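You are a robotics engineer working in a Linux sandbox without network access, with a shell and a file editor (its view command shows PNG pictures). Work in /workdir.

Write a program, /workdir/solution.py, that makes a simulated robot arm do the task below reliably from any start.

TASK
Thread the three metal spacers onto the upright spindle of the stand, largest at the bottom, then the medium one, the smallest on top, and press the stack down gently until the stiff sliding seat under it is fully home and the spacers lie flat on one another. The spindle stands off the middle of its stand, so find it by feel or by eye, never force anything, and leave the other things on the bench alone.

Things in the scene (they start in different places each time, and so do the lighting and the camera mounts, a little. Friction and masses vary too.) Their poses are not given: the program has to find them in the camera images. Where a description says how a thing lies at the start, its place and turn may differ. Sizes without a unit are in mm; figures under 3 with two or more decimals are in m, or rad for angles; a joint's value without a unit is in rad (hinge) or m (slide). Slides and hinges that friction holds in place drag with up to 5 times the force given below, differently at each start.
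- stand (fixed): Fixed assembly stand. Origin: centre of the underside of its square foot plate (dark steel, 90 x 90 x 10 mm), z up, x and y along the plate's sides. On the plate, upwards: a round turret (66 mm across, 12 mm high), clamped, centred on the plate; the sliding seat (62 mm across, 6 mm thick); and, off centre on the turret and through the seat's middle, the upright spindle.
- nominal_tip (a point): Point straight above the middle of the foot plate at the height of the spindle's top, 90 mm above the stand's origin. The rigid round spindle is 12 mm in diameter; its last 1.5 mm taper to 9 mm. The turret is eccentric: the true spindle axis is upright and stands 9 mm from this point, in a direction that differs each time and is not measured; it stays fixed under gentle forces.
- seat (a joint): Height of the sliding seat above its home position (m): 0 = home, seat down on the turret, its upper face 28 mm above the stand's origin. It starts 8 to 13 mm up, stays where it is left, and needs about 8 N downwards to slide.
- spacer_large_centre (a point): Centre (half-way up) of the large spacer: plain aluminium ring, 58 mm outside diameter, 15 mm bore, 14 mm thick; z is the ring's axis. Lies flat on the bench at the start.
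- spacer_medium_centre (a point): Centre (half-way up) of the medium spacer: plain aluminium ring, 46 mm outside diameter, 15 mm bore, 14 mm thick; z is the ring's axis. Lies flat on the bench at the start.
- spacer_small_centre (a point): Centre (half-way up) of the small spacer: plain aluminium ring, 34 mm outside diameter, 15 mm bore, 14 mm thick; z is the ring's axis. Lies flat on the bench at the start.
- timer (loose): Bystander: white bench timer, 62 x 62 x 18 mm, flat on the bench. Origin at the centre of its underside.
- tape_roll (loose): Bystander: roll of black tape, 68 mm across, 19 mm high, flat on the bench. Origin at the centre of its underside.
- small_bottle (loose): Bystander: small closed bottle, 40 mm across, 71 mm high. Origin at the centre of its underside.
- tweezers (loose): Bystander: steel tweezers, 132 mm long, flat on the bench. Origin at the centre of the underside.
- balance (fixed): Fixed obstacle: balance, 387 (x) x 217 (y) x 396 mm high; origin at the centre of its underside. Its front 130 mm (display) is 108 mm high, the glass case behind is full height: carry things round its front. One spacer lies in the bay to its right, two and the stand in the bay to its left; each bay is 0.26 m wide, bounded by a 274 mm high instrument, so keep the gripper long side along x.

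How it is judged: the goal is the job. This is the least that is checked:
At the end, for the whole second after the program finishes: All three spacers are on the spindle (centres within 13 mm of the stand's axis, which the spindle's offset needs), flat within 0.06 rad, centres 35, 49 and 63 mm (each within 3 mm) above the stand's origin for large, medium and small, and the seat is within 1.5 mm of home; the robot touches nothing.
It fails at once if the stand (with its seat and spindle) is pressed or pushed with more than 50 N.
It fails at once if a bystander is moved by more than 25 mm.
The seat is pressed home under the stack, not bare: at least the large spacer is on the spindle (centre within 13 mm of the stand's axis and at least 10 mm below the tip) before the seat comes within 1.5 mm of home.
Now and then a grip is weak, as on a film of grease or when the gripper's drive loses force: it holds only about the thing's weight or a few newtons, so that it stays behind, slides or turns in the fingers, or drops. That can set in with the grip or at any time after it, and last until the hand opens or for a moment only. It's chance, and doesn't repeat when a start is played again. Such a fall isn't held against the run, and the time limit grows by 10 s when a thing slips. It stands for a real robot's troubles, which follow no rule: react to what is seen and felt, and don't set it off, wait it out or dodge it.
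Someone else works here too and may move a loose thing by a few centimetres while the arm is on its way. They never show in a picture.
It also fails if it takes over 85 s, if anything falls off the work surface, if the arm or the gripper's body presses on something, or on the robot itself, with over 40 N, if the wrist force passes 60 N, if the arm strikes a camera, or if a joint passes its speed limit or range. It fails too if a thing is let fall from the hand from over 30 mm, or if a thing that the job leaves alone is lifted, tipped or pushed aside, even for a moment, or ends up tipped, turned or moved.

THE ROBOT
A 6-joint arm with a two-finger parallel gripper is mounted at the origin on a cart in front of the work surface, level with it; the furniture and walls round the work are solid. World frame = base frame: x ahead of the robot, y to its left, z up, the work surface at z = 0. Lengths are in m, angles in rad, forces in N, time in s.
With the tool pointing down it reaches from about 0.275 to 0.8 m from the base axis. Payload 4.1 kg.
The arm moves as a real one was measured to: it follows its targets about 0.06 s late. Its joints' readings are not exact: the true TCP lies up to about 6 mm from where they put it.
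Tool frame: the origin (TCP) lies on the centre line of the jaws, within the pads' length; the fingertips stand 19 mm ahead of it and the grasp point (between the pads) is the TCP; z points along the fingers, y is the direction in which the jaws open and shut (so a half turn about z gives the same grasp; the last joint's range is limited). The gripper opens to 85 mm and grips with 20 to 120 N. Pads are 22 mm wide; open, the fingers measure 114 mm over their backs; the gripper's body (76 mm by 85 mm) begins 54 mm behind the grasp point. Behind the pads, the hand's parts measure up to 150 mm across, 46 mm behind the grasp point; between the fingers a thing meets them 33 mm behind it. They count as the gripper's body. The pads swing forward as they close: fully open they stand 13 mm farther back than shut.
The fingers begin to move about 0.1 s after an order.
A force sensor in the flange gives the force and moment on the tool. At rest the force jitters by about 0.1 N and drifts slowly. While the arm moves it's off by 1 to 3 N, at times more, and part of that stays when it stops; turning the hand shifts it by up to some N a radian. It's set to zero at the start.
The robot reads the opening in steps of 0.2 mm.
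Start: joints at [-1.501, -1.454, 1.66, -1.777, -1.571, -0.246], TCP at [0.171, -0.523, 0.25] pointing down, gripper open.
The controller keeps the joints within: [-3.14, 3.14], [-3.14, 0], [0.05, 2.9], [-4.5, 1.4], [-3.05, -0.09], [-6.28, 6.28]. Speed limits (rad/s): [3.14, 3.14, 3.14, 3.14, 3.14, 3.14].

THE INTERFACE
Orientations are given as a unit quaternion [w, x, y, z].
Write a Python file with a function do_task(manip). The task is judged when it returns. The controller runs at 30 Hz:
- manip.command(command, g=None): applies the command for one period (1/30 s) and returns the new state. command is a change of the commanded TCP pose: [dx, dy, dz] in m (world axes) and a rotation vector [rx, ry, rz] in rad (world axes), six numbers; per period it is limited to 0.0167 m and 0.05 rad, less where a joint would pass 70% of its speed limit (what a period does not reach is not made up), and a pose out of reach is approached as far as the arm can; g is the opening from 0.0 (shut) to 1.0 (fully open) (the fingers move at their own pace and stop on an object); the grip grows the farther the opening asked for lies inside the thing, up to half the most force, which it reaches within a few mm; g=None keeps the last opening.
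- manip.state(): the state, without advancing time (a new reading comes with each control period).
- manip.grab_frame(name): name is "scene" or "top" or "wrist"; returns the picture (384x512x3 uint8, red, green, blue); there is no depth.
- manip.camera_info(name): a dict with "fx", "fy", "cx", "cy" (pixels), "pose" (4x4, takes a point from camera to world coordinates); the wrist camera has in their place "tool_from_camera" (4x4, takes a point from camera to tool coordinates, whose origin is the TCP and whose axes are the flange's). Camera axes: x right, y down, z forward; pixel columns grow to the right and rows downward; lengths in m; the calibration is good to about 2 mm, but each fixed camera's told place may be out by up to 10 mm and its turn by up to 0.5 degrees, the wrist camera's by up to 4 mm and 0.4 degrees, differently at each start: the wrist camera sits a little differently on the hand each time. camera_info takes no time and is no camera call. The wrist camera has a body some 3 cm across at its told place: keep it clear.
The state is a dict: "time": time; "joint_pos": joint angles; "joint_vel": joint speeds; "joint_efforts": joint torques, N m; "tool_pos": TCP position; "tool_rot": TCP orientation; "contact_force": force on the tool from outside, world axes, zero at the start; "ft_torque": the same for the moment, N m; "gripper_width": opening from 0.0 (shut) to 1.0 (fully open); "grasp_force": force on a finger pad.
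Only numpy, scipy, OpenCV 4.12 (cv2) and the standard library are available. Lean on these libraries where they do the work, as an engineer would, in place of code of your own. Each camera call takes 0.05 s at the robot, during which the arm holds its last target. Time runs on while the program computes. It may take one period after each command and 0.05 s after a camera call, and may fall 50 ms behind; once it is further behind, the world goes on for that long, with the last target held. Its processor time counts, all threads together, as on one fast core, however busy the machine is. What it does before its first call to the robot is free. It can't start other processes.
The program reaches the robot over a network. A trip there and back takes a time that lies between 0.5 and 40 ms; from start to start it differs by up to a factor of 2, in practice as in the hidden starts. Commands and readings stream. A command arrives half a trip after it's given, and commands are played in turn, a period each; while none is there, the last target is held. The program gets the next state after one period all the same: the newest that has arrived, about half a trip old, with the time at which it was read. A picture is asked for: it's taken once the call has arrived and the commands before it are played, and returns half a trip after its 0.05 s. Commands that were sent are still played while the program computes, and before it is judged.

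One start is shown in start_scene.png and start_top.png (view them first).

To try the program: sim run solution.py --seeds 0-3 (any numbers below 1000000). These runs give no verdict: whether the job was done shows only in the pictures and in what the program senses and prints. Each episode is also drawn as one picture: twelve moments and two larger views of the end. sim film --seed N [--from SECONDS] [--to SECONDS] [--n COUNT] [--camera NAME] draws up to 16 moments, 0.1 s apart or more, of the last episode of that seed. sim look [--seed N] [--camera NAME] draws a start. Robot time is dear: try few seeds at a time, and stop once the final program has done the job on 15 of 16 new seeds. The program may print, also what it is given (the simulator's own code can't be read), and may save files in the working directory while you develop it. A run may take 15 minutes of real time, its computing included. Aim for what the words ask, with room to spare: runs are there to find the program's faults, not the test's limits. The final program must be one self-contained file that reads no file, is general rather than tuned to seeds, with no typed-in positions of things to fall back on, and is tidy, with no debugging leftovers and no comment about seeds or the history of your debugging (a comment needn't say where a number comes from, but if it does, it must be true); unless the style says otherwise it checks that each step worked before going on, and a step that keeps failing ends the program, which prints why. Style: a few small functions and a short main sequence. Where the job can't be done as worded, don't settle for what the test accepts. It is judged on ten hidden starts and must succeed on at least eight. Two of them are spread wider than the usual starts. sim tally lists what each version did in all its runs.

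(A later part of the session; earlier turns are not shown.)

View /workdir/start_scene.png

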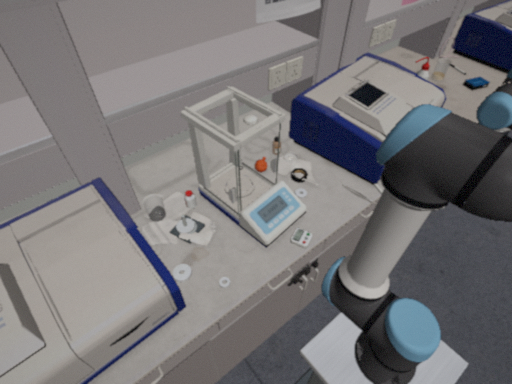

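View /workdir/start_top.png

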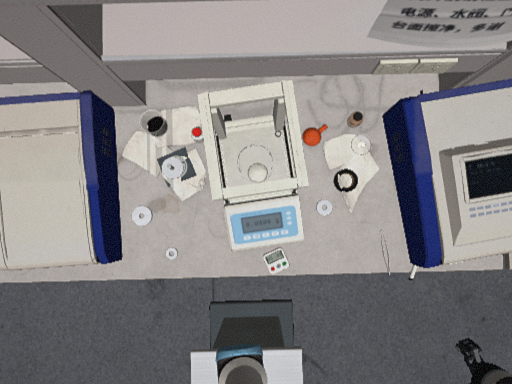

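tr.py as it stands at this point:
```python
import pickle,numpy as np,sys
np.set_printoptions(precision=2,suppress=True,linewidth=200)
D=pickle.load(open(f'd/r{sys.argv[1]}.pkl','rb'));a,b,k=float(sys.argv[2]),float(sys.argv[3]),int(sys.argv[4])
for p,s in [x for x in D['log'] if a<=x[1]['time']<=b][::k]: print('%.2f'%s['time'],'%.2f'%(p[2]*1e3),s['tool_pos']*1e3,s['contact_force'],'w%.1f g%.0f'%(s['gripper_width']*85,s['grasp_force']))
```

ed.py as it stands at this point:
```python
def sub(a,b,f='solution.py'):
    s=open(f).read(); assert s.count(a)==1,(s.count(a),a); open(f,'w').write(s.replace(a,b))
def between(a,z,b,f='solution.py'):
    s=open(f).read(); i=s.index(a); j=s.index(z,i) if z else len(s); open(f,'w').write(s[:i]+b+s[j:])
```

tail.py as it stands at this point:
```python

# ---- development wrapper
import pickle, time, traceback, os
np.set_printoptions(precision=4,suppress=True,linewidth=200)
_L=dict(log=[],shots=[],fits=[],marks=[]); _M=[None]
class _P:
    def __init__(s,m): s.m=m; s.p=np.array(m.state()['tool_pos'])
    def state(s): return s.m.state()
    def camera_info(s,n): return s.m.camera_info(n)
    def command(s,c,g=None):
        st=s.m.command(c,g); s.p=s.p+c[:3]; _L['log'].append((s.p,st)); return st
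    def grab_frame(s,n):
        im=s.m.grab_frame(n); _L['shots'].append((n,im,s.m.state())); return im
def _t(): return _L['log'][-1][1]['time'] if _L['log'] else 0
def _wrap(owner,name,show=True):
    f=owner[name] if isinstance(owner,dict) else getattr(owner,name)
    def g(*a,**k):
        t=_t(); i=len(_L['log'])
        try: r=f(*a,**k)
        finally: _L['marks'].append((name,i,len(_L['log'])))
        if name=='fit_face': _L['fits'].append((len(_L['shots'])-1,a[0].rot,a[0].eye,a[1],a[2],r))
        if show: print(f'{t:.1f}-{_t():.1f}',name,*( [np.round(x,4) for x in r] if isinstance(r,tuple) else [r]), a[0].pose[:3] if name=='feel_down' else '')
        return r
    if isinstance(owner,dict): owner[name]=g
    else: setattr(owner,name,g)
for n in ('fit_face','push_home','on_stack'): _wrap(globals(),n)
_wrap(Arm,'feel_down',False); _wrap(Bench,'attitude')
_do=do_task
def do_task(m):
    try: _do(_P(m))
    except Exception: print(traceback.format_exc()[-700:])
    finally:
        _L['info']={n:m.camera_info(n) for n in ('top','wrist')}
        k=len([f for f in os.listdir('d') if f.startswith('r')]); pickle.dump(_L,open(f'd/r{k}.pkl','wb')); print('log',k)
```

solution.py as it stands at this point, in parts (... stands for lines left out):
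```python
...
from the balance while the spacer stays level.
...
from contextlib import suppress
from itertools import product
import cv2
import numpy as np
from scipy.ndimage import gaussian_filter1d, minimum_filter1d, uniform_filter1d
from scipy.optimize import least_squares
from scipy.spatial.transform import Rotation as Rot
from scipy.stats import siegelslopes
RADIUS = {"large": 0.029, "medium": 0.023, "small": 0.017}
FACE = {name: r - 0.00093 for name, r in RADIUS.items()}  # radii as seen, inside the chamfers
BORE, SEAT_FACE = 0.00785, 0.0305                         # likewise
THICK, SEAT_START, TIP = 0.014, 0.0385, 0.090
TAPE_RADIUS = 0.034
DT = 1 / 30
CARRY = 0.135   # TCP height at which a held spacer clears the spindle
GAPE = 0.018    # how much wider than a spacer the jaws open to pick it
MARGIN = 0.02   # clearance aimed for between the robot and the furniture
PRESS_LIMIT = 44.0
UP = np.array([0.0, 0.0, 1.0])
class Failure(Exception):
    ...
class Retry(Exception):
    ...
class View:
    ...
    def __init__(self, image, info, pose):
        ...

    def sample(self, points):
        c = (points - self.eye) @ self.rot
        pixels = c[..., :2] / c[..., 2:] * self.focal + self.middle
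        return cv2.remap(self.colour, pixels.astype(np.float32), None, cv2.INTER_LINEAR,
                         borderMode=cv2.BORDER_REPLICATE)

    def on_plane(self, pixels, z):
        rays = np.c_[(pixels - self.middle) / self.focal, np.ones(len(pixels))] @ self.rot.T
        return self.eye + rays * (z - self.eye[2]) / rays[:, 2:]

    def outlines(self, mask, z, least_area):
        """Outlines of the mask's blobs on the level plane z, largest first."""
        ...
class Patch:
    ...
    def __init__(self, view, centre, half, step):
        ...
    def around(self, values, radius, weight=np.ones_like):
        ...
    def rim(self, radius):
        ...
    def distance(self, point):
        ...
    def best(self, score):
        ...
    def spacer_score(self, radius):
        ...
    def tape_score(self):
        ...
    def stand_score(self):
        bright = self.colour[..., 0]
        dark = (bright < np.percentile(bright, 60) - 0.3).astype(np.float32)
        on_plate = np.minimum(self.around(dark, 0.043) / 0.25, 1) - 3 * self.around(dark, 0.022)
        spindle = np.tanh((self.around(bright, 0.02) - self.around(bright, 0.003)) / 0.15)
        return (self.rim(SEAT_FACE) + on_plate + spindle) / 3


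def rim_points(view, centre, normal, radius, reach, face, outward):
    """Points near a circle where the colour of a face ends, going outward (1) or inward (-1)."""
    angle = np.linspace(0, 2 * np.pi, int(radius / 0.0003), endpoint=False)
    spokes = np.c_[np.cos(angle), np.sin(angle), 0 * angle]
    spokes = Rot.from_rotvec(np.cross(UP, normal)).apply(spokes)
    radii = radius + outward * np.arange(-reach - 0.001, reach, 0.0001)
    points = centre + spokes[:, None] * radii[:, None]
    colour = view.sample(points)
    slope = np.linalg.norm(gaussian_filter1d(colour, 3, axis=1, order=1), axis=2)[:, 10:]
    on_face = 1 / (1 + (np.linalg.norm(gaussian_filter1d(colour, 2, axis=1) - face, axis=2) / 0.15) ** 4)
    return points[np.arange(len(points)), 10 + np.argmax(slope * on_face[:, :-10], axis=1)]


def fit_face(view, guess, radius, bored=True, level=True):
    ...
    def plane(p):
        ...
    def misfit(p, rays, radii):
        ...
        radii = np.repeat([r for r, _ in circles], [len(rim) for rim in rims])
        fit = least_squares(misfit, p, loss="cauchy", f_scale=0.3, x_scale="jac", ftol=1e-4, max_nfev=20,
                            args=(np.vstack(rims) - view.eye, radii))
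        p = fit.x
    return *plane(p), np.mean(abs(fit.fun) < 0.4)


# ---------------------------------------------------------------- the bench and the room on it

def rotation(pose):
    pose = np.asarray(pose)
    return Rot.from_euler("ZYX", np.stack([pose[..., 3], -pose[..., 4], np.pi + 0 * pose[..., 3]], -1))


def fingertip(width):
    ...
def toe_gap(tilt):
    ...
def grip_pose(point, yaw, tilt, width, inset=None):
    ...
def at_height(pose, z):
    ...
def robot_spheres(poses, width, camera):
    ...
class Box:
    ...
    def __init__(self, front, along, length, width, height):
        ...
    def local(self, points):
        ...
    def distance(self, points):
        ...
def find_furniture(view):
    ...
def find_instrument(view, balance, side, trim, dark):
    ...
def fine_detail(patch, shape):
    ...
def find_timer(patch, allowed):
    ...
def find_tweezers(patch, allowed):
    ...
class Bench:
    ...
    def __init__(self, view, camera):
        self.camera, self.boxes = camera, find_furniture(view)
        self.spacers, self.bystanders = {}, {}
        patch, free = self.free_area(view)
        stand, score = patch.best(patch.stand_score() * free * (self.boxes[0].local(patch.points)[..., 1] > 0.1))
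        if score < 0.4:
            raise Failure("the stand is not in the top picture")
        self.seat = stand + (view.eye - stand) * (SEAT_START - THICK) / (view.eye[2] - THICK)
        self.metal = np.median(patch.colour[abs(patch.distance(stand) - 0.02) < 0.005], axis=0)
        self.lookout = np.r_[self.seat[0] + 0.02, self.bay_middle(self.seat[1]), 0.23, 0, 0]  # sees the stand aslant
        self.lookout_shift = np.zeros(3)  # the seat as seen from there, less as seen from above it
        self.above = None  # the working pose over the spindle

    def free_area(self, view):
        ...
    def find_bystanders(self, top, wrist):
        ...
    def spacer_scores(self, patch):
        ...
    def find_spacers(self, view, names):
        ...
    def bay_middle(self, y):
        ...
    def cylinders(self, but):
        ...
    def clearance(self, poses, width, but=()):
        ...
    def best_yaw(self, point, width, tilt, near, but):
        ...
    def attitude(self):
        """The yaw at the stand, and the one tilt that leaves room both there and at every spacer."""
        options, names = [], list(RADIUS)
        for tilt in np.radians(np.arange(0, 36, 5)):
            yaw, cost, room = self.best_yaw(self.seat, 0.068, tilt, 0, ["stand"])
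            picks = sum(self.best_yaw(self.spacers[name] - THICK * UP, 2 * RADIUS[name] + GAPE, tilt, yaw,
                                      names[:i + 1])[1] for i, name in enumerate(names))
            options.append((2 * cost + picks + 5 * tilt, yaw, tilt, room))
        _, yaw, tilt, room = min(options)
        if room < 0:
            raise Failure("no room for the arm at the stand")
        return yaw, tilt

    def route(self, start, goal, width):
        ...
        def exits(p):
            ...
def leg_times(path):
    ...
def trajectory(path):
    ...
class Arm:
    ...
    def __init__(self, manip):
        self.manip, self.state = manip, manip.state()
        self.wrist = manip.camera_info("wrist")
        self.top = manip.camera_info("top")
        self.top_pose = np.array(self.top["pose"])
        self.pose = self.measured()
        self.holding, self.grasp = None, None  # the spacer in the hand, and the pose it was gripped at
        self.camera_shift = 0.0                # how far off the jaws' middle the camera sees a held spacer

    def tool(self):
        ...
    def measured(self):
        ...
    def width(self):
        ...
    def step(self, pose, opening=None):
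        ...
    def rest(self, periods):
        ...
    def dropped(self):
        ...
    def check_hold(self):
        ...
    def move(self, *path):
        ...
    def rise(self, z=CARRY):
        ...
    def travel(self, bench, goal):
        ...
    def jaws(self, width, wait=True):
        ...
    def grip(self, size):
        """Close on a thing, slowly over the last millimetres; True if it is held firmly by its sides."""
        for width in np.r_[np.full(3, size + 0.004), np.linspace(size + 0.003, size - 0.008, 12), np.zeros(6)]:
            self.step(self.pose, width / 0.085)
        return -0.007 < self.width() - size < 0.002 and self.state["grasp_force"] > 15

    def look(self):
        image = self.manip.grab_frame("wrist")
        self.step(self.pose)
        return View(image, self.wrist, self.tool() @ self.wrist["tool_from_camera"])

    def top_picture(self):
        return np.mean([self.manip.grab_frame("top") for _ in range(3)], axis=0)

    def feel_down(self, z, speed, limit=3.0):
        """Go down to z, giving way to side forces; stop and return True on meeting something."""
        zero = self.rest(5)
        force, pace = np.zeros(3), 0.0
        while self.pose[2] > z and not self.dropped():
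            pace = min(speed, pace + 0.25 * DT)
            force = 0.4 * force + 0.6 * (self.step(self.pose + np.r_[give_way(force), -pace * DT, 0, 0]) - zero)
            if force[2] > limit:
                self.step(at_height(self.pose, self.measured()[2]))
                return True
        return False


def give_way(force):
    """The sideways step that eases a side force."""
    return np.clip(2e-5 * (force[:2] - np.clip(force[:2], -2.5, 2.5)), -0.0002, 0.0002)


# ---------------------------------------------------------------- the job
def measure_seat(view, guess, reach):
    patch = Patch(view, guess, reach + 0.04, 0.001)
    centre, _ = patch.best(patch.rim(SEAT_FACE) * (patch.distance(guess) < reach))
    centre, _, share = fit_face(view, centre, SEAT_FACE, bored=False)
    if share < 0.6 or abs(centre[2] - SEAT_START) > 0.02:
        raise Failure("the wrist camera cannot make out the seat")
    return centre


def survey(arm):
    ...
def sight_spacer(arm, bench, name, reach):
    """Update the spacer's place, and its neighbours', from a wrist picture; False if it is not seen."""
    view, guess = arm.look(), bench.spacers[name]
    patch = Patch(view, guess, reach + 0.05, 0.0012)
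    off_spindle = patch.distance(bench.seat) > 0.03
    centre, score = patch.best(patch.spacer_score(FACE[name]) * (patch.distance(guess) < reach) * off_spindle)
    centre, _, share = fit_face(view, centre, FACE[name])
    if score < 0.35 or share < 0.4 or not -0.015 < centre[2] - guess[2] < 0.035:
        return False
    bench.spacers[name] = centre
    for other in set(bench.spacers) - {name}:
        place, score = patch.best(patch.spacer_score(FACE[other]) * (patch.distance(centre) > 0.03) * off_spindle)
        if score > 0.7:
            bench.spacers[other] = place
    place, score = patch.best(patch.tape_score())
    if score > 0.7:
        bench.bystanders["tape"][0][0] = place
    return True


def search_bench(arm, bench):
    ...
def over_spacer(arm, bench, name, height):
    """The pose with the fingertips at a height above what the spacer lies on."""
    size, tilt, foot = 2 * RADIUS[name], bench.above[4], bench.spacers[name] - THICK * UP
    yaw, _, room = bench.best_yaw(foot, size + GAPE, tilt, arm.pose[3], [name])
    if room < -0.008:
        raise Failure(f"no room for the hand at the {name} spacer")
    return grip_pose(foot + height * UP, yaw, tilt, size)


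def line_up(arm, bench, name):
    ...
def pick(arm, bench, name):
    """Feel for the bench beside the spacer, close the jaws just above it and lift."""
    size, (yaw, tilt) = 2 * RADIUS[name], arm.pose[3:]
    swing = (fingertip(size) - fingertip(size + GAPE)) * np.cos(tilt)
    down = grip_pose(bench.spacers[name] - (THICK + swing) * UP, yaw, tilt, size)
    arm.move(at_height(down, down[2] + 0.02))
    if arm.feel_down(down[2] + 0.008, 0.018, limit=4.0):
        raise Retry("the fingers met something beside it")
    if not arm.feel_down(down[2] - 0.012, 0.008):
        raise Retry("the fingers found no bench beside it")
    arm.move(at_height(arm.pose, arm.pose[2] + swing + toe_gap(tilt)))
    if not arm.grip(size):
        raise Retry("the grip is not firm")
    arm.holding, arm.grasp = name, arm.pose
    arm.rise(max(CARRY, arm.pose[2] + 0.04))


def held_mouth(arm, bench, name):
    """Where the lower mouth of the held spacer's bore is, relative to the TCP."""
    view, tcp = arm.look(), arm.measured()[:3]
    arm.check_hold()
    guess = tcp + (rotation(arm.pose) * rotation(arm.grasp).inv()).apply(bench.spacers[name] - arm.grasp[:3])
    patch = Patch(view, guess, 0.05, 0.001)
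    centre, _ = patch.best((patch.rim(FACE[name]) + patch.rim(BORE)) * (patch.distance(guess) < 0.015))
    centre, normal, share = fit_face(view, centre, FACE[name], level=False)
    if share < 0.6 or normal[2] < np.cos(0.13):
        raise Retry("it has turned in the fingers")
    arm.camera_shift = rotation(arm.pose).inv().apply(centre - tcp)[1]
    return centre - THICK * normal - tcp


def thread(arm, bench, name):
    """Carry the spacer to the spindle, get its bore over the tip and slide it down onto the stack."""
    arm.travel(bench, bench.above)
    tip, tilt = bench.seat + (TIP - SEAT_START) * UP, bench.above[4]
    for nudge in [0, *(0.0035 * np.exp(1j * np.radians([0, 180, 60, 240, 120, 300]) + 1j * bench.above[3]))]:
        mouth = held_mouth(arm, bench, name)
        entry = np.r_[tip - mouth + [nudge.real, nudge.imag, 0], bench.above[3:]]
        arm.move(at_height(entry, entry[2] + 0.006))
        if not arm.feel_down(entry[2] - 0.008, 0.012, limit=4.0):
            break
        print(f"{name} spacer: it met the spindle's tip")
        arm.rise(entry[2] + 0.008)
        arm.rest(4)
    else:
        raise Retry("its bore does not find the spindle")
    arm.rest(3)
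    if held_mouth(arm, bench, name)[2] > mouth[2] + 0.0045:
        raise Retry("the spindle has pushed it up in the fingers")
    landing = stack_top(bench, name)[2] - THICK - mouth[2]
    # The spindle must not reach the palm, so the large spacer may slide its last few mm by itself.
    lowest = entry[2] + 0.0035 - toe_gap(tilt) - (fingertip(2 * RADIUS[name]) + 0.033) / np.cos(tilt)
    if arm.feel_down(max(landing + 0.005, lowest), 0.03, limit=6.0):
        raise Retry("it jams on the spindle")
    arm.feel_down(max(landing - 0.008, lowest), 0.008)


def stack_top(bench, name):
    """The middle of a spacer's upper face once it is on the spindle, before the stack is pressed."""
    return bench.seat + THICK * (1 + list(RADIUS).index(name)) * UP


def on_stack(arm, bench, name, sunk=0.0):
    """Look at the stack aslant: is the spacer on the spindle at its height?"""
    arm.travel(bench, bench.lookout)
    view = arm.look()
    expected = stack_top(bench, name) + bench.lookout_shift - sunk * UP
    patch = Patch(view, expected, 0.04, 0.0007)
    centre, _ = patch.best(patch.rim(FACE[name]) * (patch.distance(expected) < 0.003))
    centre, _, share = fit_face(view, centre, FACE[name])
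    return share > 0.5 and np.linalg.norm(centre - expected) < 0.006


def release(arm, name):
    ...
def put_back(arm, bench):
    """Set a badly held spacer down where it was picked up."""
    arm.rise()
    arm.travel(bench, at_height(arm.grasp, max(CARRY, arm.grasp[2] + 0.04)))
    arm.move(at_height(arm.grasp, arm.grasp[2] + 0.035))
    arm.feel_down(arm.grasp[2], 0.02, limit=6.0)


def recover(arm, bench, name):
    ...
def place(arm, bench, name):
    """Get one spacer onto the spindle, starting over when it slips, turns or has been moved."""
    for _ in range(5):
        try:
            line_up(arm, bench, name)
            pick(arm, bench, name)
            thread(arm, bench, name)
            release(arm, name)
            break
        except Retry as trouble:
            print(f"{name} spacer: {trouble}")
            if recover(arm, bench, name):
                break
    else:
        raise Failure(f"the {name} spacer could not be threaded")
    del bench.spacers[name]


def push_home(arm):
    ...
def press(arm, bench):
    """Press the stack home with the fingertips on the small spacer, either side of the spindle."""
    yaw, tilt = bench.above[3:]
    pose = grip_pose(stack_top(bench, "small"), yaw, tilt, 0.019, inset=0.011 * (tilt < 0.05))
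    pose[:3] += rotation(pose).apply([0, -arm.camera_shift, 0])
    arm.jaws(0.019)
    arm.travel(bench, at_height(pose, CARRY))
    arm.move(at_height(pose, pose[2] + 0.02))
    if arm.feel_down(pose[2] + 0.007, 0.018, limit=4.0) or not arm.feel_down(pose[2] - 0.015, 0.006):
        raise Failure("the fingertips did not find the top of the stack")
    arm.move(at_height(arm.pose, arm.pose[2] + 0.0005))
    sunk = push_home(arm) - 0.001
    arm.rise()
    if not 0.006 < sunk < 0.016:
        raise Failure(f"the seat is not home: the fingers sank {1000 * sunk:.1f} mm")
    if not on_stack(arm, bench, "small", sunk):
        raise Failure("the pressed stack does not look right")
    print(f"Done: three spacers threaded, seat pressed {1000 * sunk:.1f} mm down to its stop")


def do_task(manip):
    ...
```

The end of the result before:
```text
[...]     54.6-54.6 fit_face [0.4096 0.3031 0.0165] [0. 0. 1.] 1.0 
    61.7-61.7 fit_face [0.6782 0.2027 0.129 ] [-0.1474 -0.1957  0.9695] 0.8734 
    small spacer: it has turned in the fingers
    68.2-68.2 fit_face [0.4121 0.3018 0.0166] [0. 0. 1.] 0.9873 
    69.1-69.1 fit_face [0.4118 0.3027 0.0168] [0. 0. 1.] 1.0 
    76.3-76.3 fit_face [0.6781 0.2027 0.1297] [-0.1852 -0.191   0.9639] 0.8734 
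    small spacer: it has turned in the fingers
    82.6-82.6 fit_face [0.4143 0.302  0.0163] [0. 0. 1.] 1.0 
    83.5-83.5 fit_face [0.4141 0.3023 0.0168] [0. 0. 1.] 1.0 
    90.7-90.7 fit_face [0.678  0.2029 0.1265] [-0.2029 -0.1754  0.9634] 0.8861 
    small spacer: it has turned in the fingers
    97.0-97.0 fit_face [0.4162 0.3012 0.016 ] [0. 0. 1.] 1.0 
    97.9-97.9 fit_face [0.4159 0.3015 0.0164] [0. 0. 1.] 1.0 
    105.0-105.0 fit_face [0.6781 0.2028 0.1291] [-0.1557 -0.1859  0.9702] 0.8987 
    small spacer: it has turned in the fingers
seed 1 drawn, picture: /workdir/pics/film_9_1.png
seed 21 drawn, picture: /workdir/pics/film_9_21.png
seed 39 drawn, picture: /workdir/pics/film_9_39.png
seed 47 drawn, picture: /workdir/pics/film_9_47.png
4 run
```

```bash
cd /workdir; python3 tr.py 4 42.0 43.4 2; python3 tr.py 4 59.2 63.0 6; ls d; python3 - <<'E'
import pickle,cv2,numpy as np
D=pickle.load(open('d/r4.pkl','rb'))
ims=[D['shots'][D['fits'][k][0]][1][190:380,130:320] for k in (-3,-2)]+[D['shots'][-1][1][130:290,170:330]]
cv2.imwrite('m.png',np.hstack([cv2.resize(np.clip(i[...,::-1]*1.3,0,255).astype('u1'),(480,480),interpolation=2) for i in ims]))
E
```

View /workdir/m.png

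```text
42.00 22.32 [508.7  227.55  22.2 ] [-3.51  6.03  2.1 ] w52.1 g0
42.07 22.32 [508.74 227.57  22.41] [-3.51  6.11  1.56] w52.1 g0
42.13 22.32 [508.7  227.55  22.35] [-3.61  6.14  1.76] w44.9 g0
42.20 22.32 [508.69 227.56  22.35] [-3.54  6.05  1.57] w37.3 g0
42.27 22.32 [508.7  227.54  22.33] [-3.61  6.17  1.86] w35.2 g0
42.33 22.32 [508.7  227.54  22.33] [-3.44  6.07  1.78] w33.3 g0
42.40 22.32 [508.8  227.59  22.47] [-4.2   5.56  4.86] w31.6 g25
42.47 22.32 [508.89 227.63  22.64] [-4.37  5.51  6.18] w30.3 g59
42.53 22.32 [508.94 227.62  22.66] [-4.04  5.7   5.78] w30.3 g59
42.60 22.32 [508.92 227.61  22.65] [-3.71  6.21  4.83] w30.3 g61
42.67 22.32 [508.77 227.56  22.45] [-3.71  6.07  1.46] w32.1 g9
42.73 22.32 [508.73 227.56  22.39] [-3.79  6.13  1.71] w32.4 g1
42.80 22.32 [508.72 227.57  22.36] [-3.6   5.68  1.54] w34.7 g0
42.87 22.32 [508.69 227.55  22.34] [-3.85  5.79  1.39] w43.3 g0
42.93 23.81 [508.63 227.55  22.49] [-3.75  5.86  0.73] w44.0 g0
43.00 29.36 [508.51 227.53  24.57] [-3.44  5.23  0.3 ] w44.0 g0
43.07 39.36 [508.4  227.53  30.64] [-3.86  4.66  0.19] w44.0 g0
43.13 53.81 [508.4  227.52  41.28] [-4.31  5.93  0.1 ] w44.0 g0
43.20 72.32 [508.43 227.51  56.39] [-4.05  6.23  0.02] w44.0 g0
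43.27 92.05 [508.57 227.53  75.22] [-3.45  5.7   1.35] w44.0 g0
43.33 109.21 [508.78 227.55  94.77] [-4.32  6.16  2.55] w44.0 g0
43.40 122.03 [508.95 227.58 111.56] [-4.61  4.9   2.61] w44.0 g0
59.23 100.77 [693.07 181.56 101.23] [-1.88  5.37  3.83] w19.0 g1
59.42 101.21 [693.11 181.56 101.36] [-0.95  5.75  2.4 ] w19.0 g0
59.62 101.54 [693.01 181.57 101.49] [-1.07  5.69  1.98] w19.0 g0
59.83 101.60 [693.   181.57 101.62] [-1.04  5.6   1.64] w19.0 g0
60.02 100.77 [693.08 181.55 101.23] [-1.78  5.64  3.81] w19.0 g1
60.23 99.77 [693.36 181.64 100.9 ] [-2.93  5.14  8.69] w19.0 g4
60.42 98.77 [693.56 181.65 100.41] [-3.31  5.31 10.9 ] w19.0 g5
60.62 97.77 [693.58 181.65  99.46] [-3.37  5.21 11.  ] w19.0 g5
60.83 96.77 [693.61 181.63  98.47] [-3.4   5.23 11.32] w19.0 g5
61.02 95.77 [693.6  181.66  97.47] [-3.17  5.36 11.4 ] w19.0 g5
61.23 94.77 [693.58 181.64  96.41] [-3.39  5.42 11.47] w19.0 g5
61.42 93.77 [693.58 181.65  95.43] [-3.2   5.36 11.49] w19.0 g5
61.62 92.77 [693.58 181.65  94.43] [-3.12  5.31 11.65] w19.0 g5
61.83 91.77 [693.59 181.61  93.38] [-3.02  5.32 11.57] w19.0 g5
62.02 90.77 [693.58 181.65  92.39] [-2.89  5.1  11.76] w19.0 g5
62.23 89.77 [693.59 181.63  91.42] [-2.77  5.35 11.61] w19.0 g5
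62.42 88.77 [693.64 181.62  90.51] [-3.21  5.23 13.61] w19.0 g6
62.62 87.77 [693.96 181.68  90.25] [-4.56  5.13 18.6 ] w19.0 g8
62.83 98.98 [692.98 181.54  92.84] [-1.54  5.72 -0.95] w19.0 g0
e1.pkl
r0.pkl
r1.pkl
r2.pkl
r3.pkl
r4.pkl
test.npy
```

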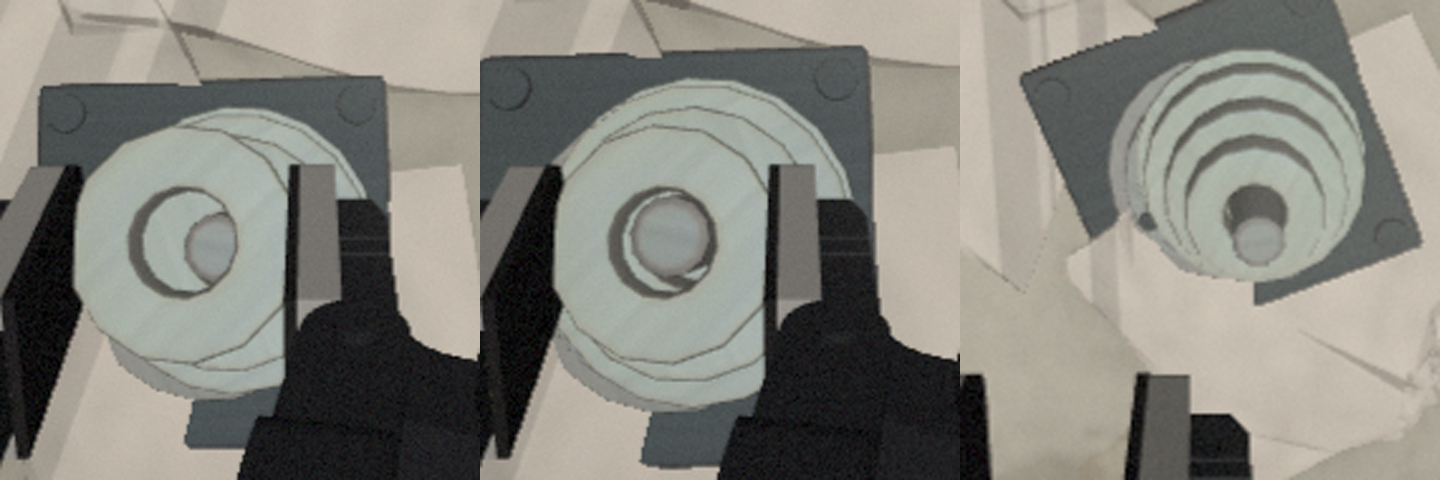

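```bash
cd /workdir; python3 - <<'E'
from ed import *
between("def rim_points","# ---------------------------------------------------------------- the bench",'''def spokes(count):
    angle = np.linspace(0, 2 * np.pi, count, endpoint=False)
    return np.c_[np.cos(angle), np.sin(angle), 0 * angle][:, None]


def rim_points(view, centre, radius, reach, face, outward):
    """Points near a level circle where the colour of a face ends, going outward (1) or inward (-1)."""
    radii = radius + outward * np.arange(-reach - 0.001, reach, 0.0001)
    points = centre + spokes(int(radius / 0.0003)) * radii[:, None]
    colour = view.sample(points)
    slope = np.linalg.norm(gaussian_filter1d(colour, 3, axis=1, order=1), axis=2)[:, 10:]
    on_face = 1 / (1 + (np.linalg.norm(gaussian_filter1d(colour, 2, axis=1) - face, axis=2) / 0.15) ** 4)
    return points[np.arange(len(points)), 10 + np.argmax(slope * on_face[:, :-10], axis=1)]


def fit_face(view, centre, radius, bored=True):
    """Fit the level upper face of a disc of known size: its centre and the share of rim that fits."""
    face = np.median(view.sample(centre + (radius - 0.005) * spokes(48)), axis=(0, 1))
    circles = [(radius, 1), (BORE, -1)] if bored else [(radius, 1)]

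    def misfit(shift, rays, radii):
        to_centre = centre + shift / 1000 - view.eye
        return 1000 * (np.linalg.norm(rays * to_centre[2] / rays[:, 2:] - to_centre, axis=1) - radii)

    for reach in (0.0016, 0.0012, 0.0012):
        rims = [rim_points(view, centre, r, reach, face, side) for r, side in circles]
        radii = np.repeat([r for r, _ in circles], [len(rim) for rim in rims])
        fit = least_squares(misfit, np.zeros(3), loss="cauchy", f_scale=0.3, ftol=1e-4, max_nfev=20,
                            args=(np.vstack(rims) - view.eye, radii))
        centre = centre + fit.x / 1000
    return centre, np.mean(abs(fit.fun) < 0.4)


''')
s=open('solution.py').read().replace("centre, _, share = fit_face","centre, share = fit_face");open('solution.py','w').write(s)
between("    centre, normal, share","    arm.camera_shift = r",'''    centre, share = fit_face(view, centre, FACE[name])
    if share < 0.6:
        raise Retry("it has turned in the fingers")
''')
sub("THICK * normal","THICK * UP")
sub("    return share > 0.5 and np.linalg.norm(centre - expected) < 0.006","""    aside = np.linalg.norm(view.along_ray(centre, expected[2]) - expected)
    return share > 0.5 and aside < 0.003 and abs(centre[2] - expected[2]) < 0.02""")
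sub('''        rays = np.c_[(pixels - self.middle) / self.focal, np.ones(len(pixels))] @ self.rot.T
        return self.eye + rays * (z - self.eye[2]) / rays[:, 2:]
''','''        rays = np.c_[(pixels - self.middle) / self.focal, np.ones(len(pixels))] @ self.rot.T
        return self.along_ray(self.eye + rays, z)
''')
sub("    def on_plane",'''    def along_ray(self, points, z):
        """The points moved along their lines of sight to the height z."""
        rays = points - self.eye
        return self.eye + rays * (z - self.eye[2]) / rays[..., 2:]

    def on_plane''')
sub("stand + (view.eye - stand) * (SEAT_START - THICK) / (view.eye[2] - THICK)","view.along_ray(stand, SEAT_START)")
between("    def feel_down","def give_way",'''    def feel_down(self, z, speed, creep_below=0.0):
        """Go down to z, giving way to side forces; stop and return True on meeting something."""
        zero = self.rest(5)
        force, pace = np.zeros(3), 0.0
        while self.pose[2] > z and not self.dropped():
            wanted = speed if self.pose[2] > creep_below else 0.008
            pace += np.clip(wanted - pace, -0.008, 0.008)
            force = 0.4 * force + 0.6 * (self.step(self.pose + np.r_[give_way(force), -pace * DT, 0, 0]) - zero)
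            if force[2] > 2.2 + 100 * pace:  # the sensor is noisier at speed
                self.step(at_height(self.pose, self.measured()[2]))
                return True
        return False


''')
sub('''self.state["grasp_force"] > 15\n''','''self.firm()

    def firm(self):
        return self.state["grasp_force"] > 15
''')
between("    if arm.feel_down(down[2] + 0.008","    arm.move(at_height(arm.pose, arm.pose[2] + swing",'''    if not arm.feel_down(down[2] - 0.012, 0.018, down[2] + arm.touch_lead) or arm.pose[2] > down[2] + 0.008:
        raise Retry("the fingers did not reach the bench beside it")
    arm.touch_lead = arm.pose[2] - down[2] + 0.0035
''')
sub("    arm.rise(max(CARRY, arm.pose[2] + 0.04))\n","    arm.rise(max(CARRY, arm.pose[2] + 0.04))\n    if not arm.firm():\n        raise Retry(\"the grip has gone weak\")\n")
sub("sees a held spacer\n","sees a held spacer\n        self.touch_lead = 0.007                # how far above the bench, as seen, the fingers slow down\n")
sub("arm.feel_down(entry[2] - 0.008, 0.012, limit=4.0)","arm.feel_down(entry[2] - 0.008, 0.013)")
between("    if arm.feel_down(max(landing + 0.005","def stack_top",'''    if arm.feel_down(max(landing - 0.008, lowest), 0.03, landing + 0.0045) and arm.pose[2] > landing + 0.007:
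        raise Retry("it jams on the spindle")


''')
sub("0.02, limit=6.0)","0.02)")
sub("if arm.feel_down(pose[2] + 0.007, 0.018, limit=4.0) or not arm.feel_down(pose[2] - 0.015, 0.006):","if not arm.feel_down(pose[2] - 0.015, 0.018, pose[2] + arm.touch_lead + 0.001) or arm.pose[2] > pose[2] + 0.008:")
sub("            if recover(arm, bench, name):","            if recover(arm, bench, name):")
sub("_L['log'].append((s.p,st)); return st","_L['log'].append((s.p,st))\n        if st['time']>84 and 'x' not in _L: _L['x']=1; _save(s.m)\n        return st","tail.py")
between("    finally:\n        _L['info']",None,'''    finally: _save(m)
def _save(m):
    _L['info']={n:m.camera_info(n) for n in ('top','wrist')}
    k=int(_L['info']['wrist']['fx']*1000)%10000; pickle.dump(_L,open(f'd/r{k}.pkl','wb')); print('log',k)
''',"tail.py")
E
cat solution.py tail.py > dev.py; sim run dev.py --seeds 21,49,59,23
```

```text
seed 21: ran (65.3 s, 0.62 s of it while the program computed)
  peaks (forces smoothed over 0.04 s; joint_speed as a share of its limit): {'wrist_N': 18.27, 'joint_speed': 0.67}
  printed:
    3.5-3.5 fit_face [0.6792 0.2047 0.0464] 0.901 
    3.5-3.5 attitude -1.0472 0.4363 
    6.4-6.4 fit_face [0.6757 0.2056 0.0454] 0.9604 
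    7.5-7.5 fit_face [0.5218 0.175  0.0168] 0.9748 
    8.4-8.4 fit_face [0.523  0.1753 0.0172] 0.9748 
    14.0-14.0 fit_face [0.6775 0.2042 0.1318] 0.8824 
    15.9-15.9 fit_face [0.6757 0.2056 0.1027] 0.8824 
    22.3-22.3 fit_face [ 0.593  -0.2471  0.0171] 0.9495 
    23.2-23.2 fit_face [ 0.5925 -0.2468  0.0175] 0.9293 
    31.1-31.1 fit_face [0.6782 0.203  0.1305] 0.7778 
    32.9-32.9 fit_face [0.6757 0.2054 0.1034] 0.7778 
    37.5-37.5 fit_face [0.4076 0.3021 0.016 ] 0.9747 
    38.4-38.4 fit_face [0.4073 0.3025 0.0164] 1.0 
    small spacer: the grip is not firm
    43.2-43.2 fit_face [0.41   0.3031 0.0164] 0.9873 
    44.1-44.1 fit_face [0.4098 0.303  0.0166] 0.9873 
    50.4-50.4 fit_face [0.6782 0.2032 0.1299] 0.7722 
    52.3-52.3 fit_face [0.6757 0.2057 0.1011] 0.8101 
    57.6-61.1 push_home 0.014058798595423111 
    63.9-63.9 fit_face [0.6821 0.2039 0.0865] 0.5823 
    61.6-63.9 on_stack True 
    Done: three spacers threaded, seat pressed 13.1 mm down to its stop
    log 9062
seed 49: ran (53.04 s, 0.7 s of it while the program computed)
  peaks (forces smoothed over 0.04 s; joint_speed as a share of its limit): {'wrist_N': 17.86, 'joint_speed': 0.47}; upsets: ['spacer_large was moved 26 mm at 7.8 s']
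  printed:
    3.4-3.4 fit_face [0.6078 0.2746 0.0404] 0.9307 
    3.4-3.4 attitude -1.5708 0.0873 
    5.8-5.8 fit_face [0.6042 0.2761 0.0393] 0.9901 
    8.6-8.6 fit_face [ 0.6001 -0.2862  0.0187] 0.7143 
    10.1-10.1 fit_face [ 0.601  -0.2864  0.0176] 0.7479 
    17.2-17.2 fit_face [0.6047 0.2741 0.1319] 0.8992 
    19.1-19.1 fit_face [0.6041 0.2762 0.0964] 0.8824 
    22.7-22.7 fit_face [0.4168 0.1512 0.0181] 0.9697 
    23.5-23.5 fit_face [0.4173 0.151  0.0173] 1.0 
    28.7-28.7 fit_face [0.6047 0.274  0.1301] 0.8687 
    30.6-30.6 fit_face [0.6041 0.2762 0.0965] 0.9091 
    33.9-33.9 fit_face [0.4889 0.1857 0.0188] 0.9747 
    34.7-34.7 fit_face [0.4893 0.1856 0.0179] 1.0 
    40.0-40.0 fit_face [0.6048 0.2745 0.1288] 0.8861 
    41.8-41.8 fit_face [0.6042 0.2761 0.0967] 0.8861 
    47.0-49.3 push_home 0.008893743173877047 
    51.7-51.7 fit_face [0.61   0.2736 0.0798] 0.7848 
    49.8-51.7 on_stack True 
    Done: three spacers threaded, seat pressed 7.9 mm down to its stop
    log 9062
seed 59: ran (63.11 s, 0.71 s of it while the program computed)
  peaks (forces smoothed over 0.04 s; joint_speed as a share of its limit): {'wrist_N': 17.62, 'joint_speed': 0.53}; upsets: ['spacer_large was moved 15 mm at 4.8 s']
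  printed:
    3.4-3.4 fit_face [0.6463 0.123  0.0394] 0.901 
    3.4-3.4 attitude -0.8727 0.6109 
    6.2-6.2 fit_face [0.6446 0.1216 0.0399] 0.9208 
    8.6-8.6 fit_face [0.4289 0.2059 0.0163] 0.9832 
    10.1-10.1 fit_face [0.4288 0.206  0.016 ] 1.0 
    17.0-17.0 fit_face [0.6454 0.1233 0.1318] 0.9496 
    18.9-18.9 fit_face [0.6445 0.1216 0.0971] 0.916 
    23.1-23.1 fit_face [0.4304 0.0969 0.0164] 0.9596 
    24.0-24.0 fit_face [0.4312 0.0968 0.0162] 0.9899 
    29.2-29.2 fit_face [0.646  0.1223 0.1306] 0.8081 
    31.1-31.1 fit_face [0.6447 0.1216 0.0968] 0.7879 
    36.0-36.0 fit_face [ 0.3873 -0.382   0.0165] 0.9747 
    36.8-36.8 fit_face [ 0.3881 -0.3826  0.0159] 0.9747 
    small spacer: the grip is not firm
    41.7-41.7 fit_face [ 0.3866 -0.3825  0.0168] 0.9747 
    42.5-42.5 fit_face [ 0.3873 -0.3831  0.0161] 1.0 
    49.1-49.1 fit_face [0.6467 0.1217 0.1288] 0.8354 
    51.0-51.0 fit_face [0.6446 0.1217 0.0962] 0.7468 
    56.4-59.0 push_home 0.009943358546858572 
    61.8-61.8 fit_face [0.6481 0.1243 0.0777] 0.7089 
    59.5-61.8 on_stack True 
    Done: three spacers threaded, seat pressed 8.9 mm down to its stop
    log 9062
seed 23: ran (53.4 s, 0.67 s of it while the program computed)
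  peaks (forces smoothed over 0.04 s; joint_speed as a share of its limit): {'wrist_N': 18.85, 'joint_speed': 0.47}; upsets: ['spacer_large was moved 27 mm at 6.8 s']
  printed:
    3.2-3.2 fit_face [0.5535 0.285  0.0473] 0.9208 
    3.2-3.2 attitude -1.5708 0.0 
    5.5-5.5 fit_face [0.553  0.2886 0.0464] 0.9505 
    8.0-8.0 fit_face [ 0.5777 -0.2359  0.021 ] 0.9916 
    9.9-9.9 fit_face [ 0.5795 -0.2376  0.0201] 0.9832 
    17.1-17.1 fit_face [0.5515 0.2849 0.1351] 0.9076 
    19.0-19.0 fit_face [0.5529 0.2886 0.1037] 0.8908 
    22.5-22.5 fit_face [0.4281 0.1187 0.0208] 0.9798 
    23.4-23.4 fit_face [0.4288 0.1183 0.0198] 0.9899 
    28.6-28.6 fit_face [0.5515 0.2846 0.1327] 0.9192 
    30.4-30.4 fit_face [0.553  0.2885 0.1038] 0.8889 
    33.7-33.7 fit_face [0.4813 0.1841 0.0216] 0.962 
    34.5-34.5 fit_face [0.482  0.1838 0.0204] 0.9747 
    39.6-39.6 fit_face [0.5515 0.2847 0.1317] 0.8861 
    41.4-41.4 fit_face [0.553  0.2887 0.1036] 0.8608 
    46.7-49.8 push_home 0.013017625217840514 
    52.0-52.0 fit_face [0.5548 0.2849 0.0799] 0.7215 
    50.3-52.0 on_stack True 
    Done: three spacers threaded, seat pressed 12.0 mm down to its stop
    log 9062
seed 21 drawn, picture: /workdir/pics/film_13_21.png
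seed 23 drawn, picture: /workdir/pics/film_13_23.png
seed 49 drawn, picture: /workdir/pics/film_13_49.png
seed 59 drawn, picture: /workdir/pics/film_13_59.png
4 run
```

```bash
cd /workdir; python3 - <<'E'
from ed import *
sub("int(_L['info']['wrist']['fx']*1000)%10000","int(_L['info']['wrist']['tool_from_camera'][0,3]*1e8)%10000","tail.py")
sub("        if show: print","        if show and (name!='fit_face' or r[1]<.75): print","tail.py")
E
cat solution.py tail.py > dev.py; sim run dev.py --seeds 100-103
```

View /workdir/pics/film_13_59.png

```text
seed 100: ran (53.61 s, 0.63 s of it while the program computed)
  peaks (forces smoothed over 0.04 s; joint_speed as a share of its limit): {'wrist_N': 17.54, 'joint_speed': 0.47}
  printed:
    3.4-3.4 attitude 1.0472 0.4363 
    41.3-41.3 fit_face [0.6378 0.2307 0.0976] 0.7342 
    46.6-49.6 push_home 0.012112284083123079 
    52.3-52.3 fit_face [0.6379 0.2303 0.081 ] 0.6076 
    50.1-52.3 on_stack True 
    Done: three spacers threaded, seat pressed 11.1 mm down to its stop
    log 7005
seed 101: ran (6.84 s, 0.61 s of it while the program computed)
  peaks (forces smoothed over 0.04 s; joint_speed as a share of its limit): {'wrist_N': 1.98, 'joint_speed': 0.46}
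  printed:
    3.2-3.2 attitude -1.5708 0.1745 
    5.5-5.5 fit_face [0.5454 0.2437 0.0545] 0.4356 
    Stopped: the wrist camera cannot make out the seat
    log 5836
seed 102: ran (61.4 s, 0.62 s of it while the program computed)
  peaks (forces smoothed over 0.04 s; joint_speed as a share of its limit): {'wrist_N': 18.12, 'joint_speed': 0.63}; upsets: ['spacer_large was moved 26 mm at 2.3 s']
  printed:
    3.5-3.5 attitude -1.5708 0.2618 
    large spacer: the grip is not firm
    54.1-57.0 push_home 0.011355404971649649 
    60.0-60.0 fit_face [0.6718 0.2435 0.0754] 0.6076 
    57.5-60.0 on_stack True 
    Done: three spacers threaded, seat pressed 10.4 mm down to its stop
    log 6273
seed 103: ran (50.32 s, 0.67 s of it while the program computed)
  peaks (forces smoothed over 0.04 s; joint_speed as a share of its limit): {'wrist_N': 17.7, 'joint_speed': 0.45}; upsets: ['spacer_large was moved 18 mm at 2.4 s']
  printed:
    3.2-3.2 attitude -1.5708 0.0 
    44.4-46.7 push_home 0.009107191317621707 
    49.0-49.0 fit_face [0.5043 0.2673 0.0765] 0.6962 
    47.2-49.0 on_stack True 
    Done: three spacers threaded, seat pressed 8.1 mm down to its stop
    log 6529
seed 100 drawn, picture: /workdir/pics/film_17_100.png
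seed 101 drawn, picture: /workdir/pics/film_17_101.png
seed 102 drawn, picture: /workdir/pics/film_17_102.png
seed 103 drawn, picture: /workdir/pics/film_17_103.png
4 run
```

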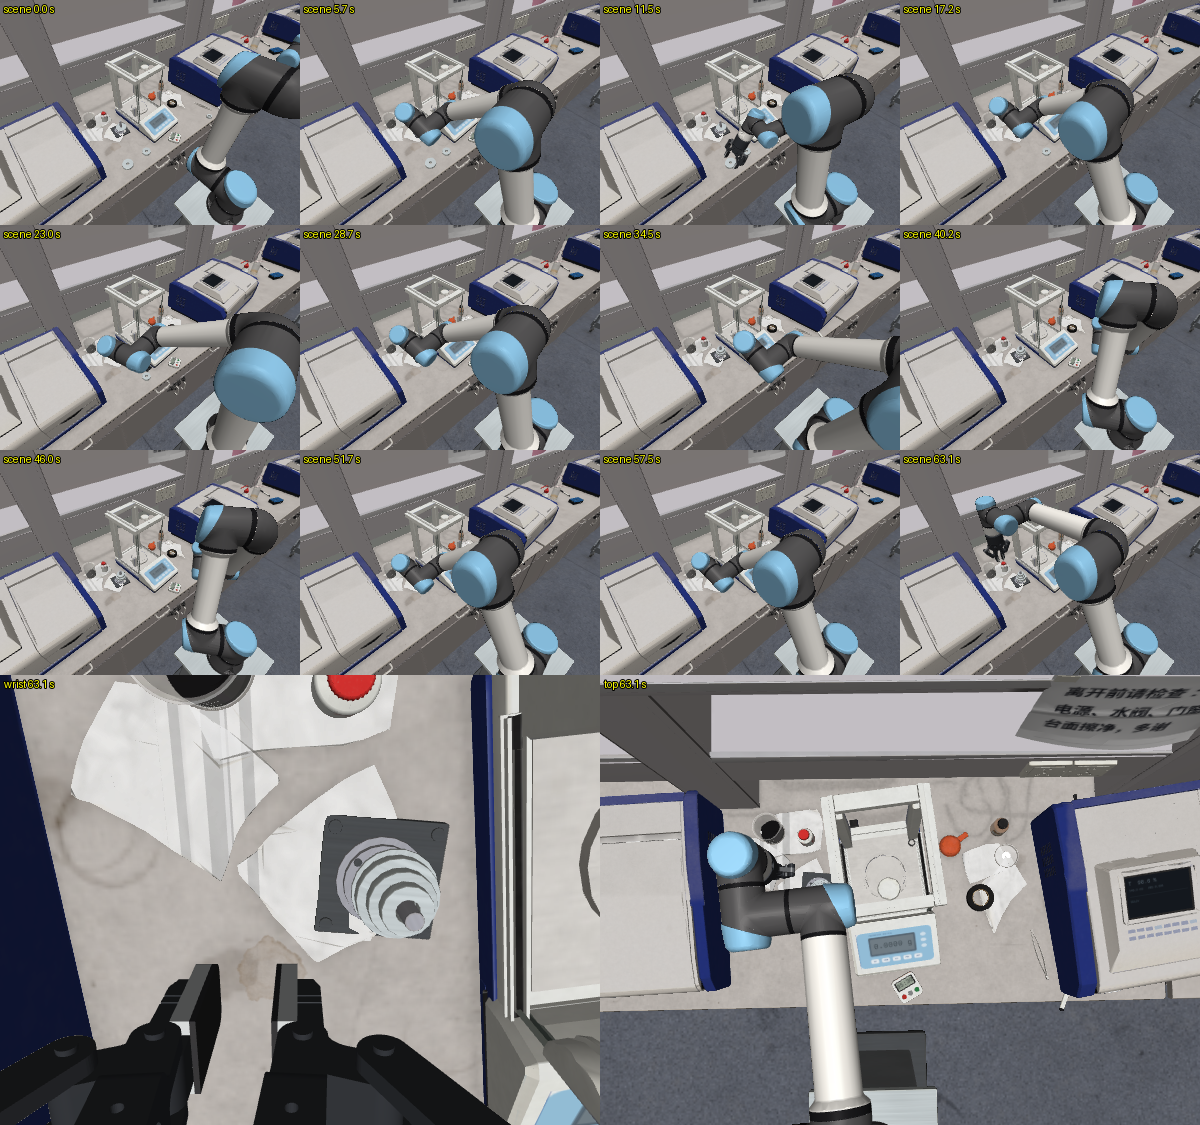

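```bash
cd /workdir; cat > t4.py <<'E'
from solution import *
import pickle
np.set_printoptions(precision=4,suppress=True,linewidth=200)
D=pickle.load(open('d/r5836.pkl','rb'));K=D['info']['wrist'];F=D['fits']
for f in F: print(f[3],f[5])
j,rot,eye,g,r,res=F[1];T=np.eye(4);T[:3,:3]=rot;T[:3,3]=eye;v=View(D['shots'][j][1],K,T)
P=Patch(v,F[0][5][0],.055,.001);R=P.rim(SEAT_FACE);print(R.max())
cv2.imwrite('m.png',np.hstack([cv2.resize(D['shots'][j][1][130:330,120:320,::-1],(500,500),interpolation=2),cv2.resize(cv2.cvtColor(np.clip(R*255,0,255).astype('u1'),8),(500,500),interpolation=0)]))
E
python3 t4.py
```

View /workdir/m.png

```text
[0.5457 0.243  0.0385] (array([0.5476, 0.2415, 0.0458]), np.float64(0.9306930693069307))
[0.5456 0.2455 0.0458] (array([0.5454, 0.2437, 0.0545]), np.float64(0.43564356435643564))
0.9366474
```

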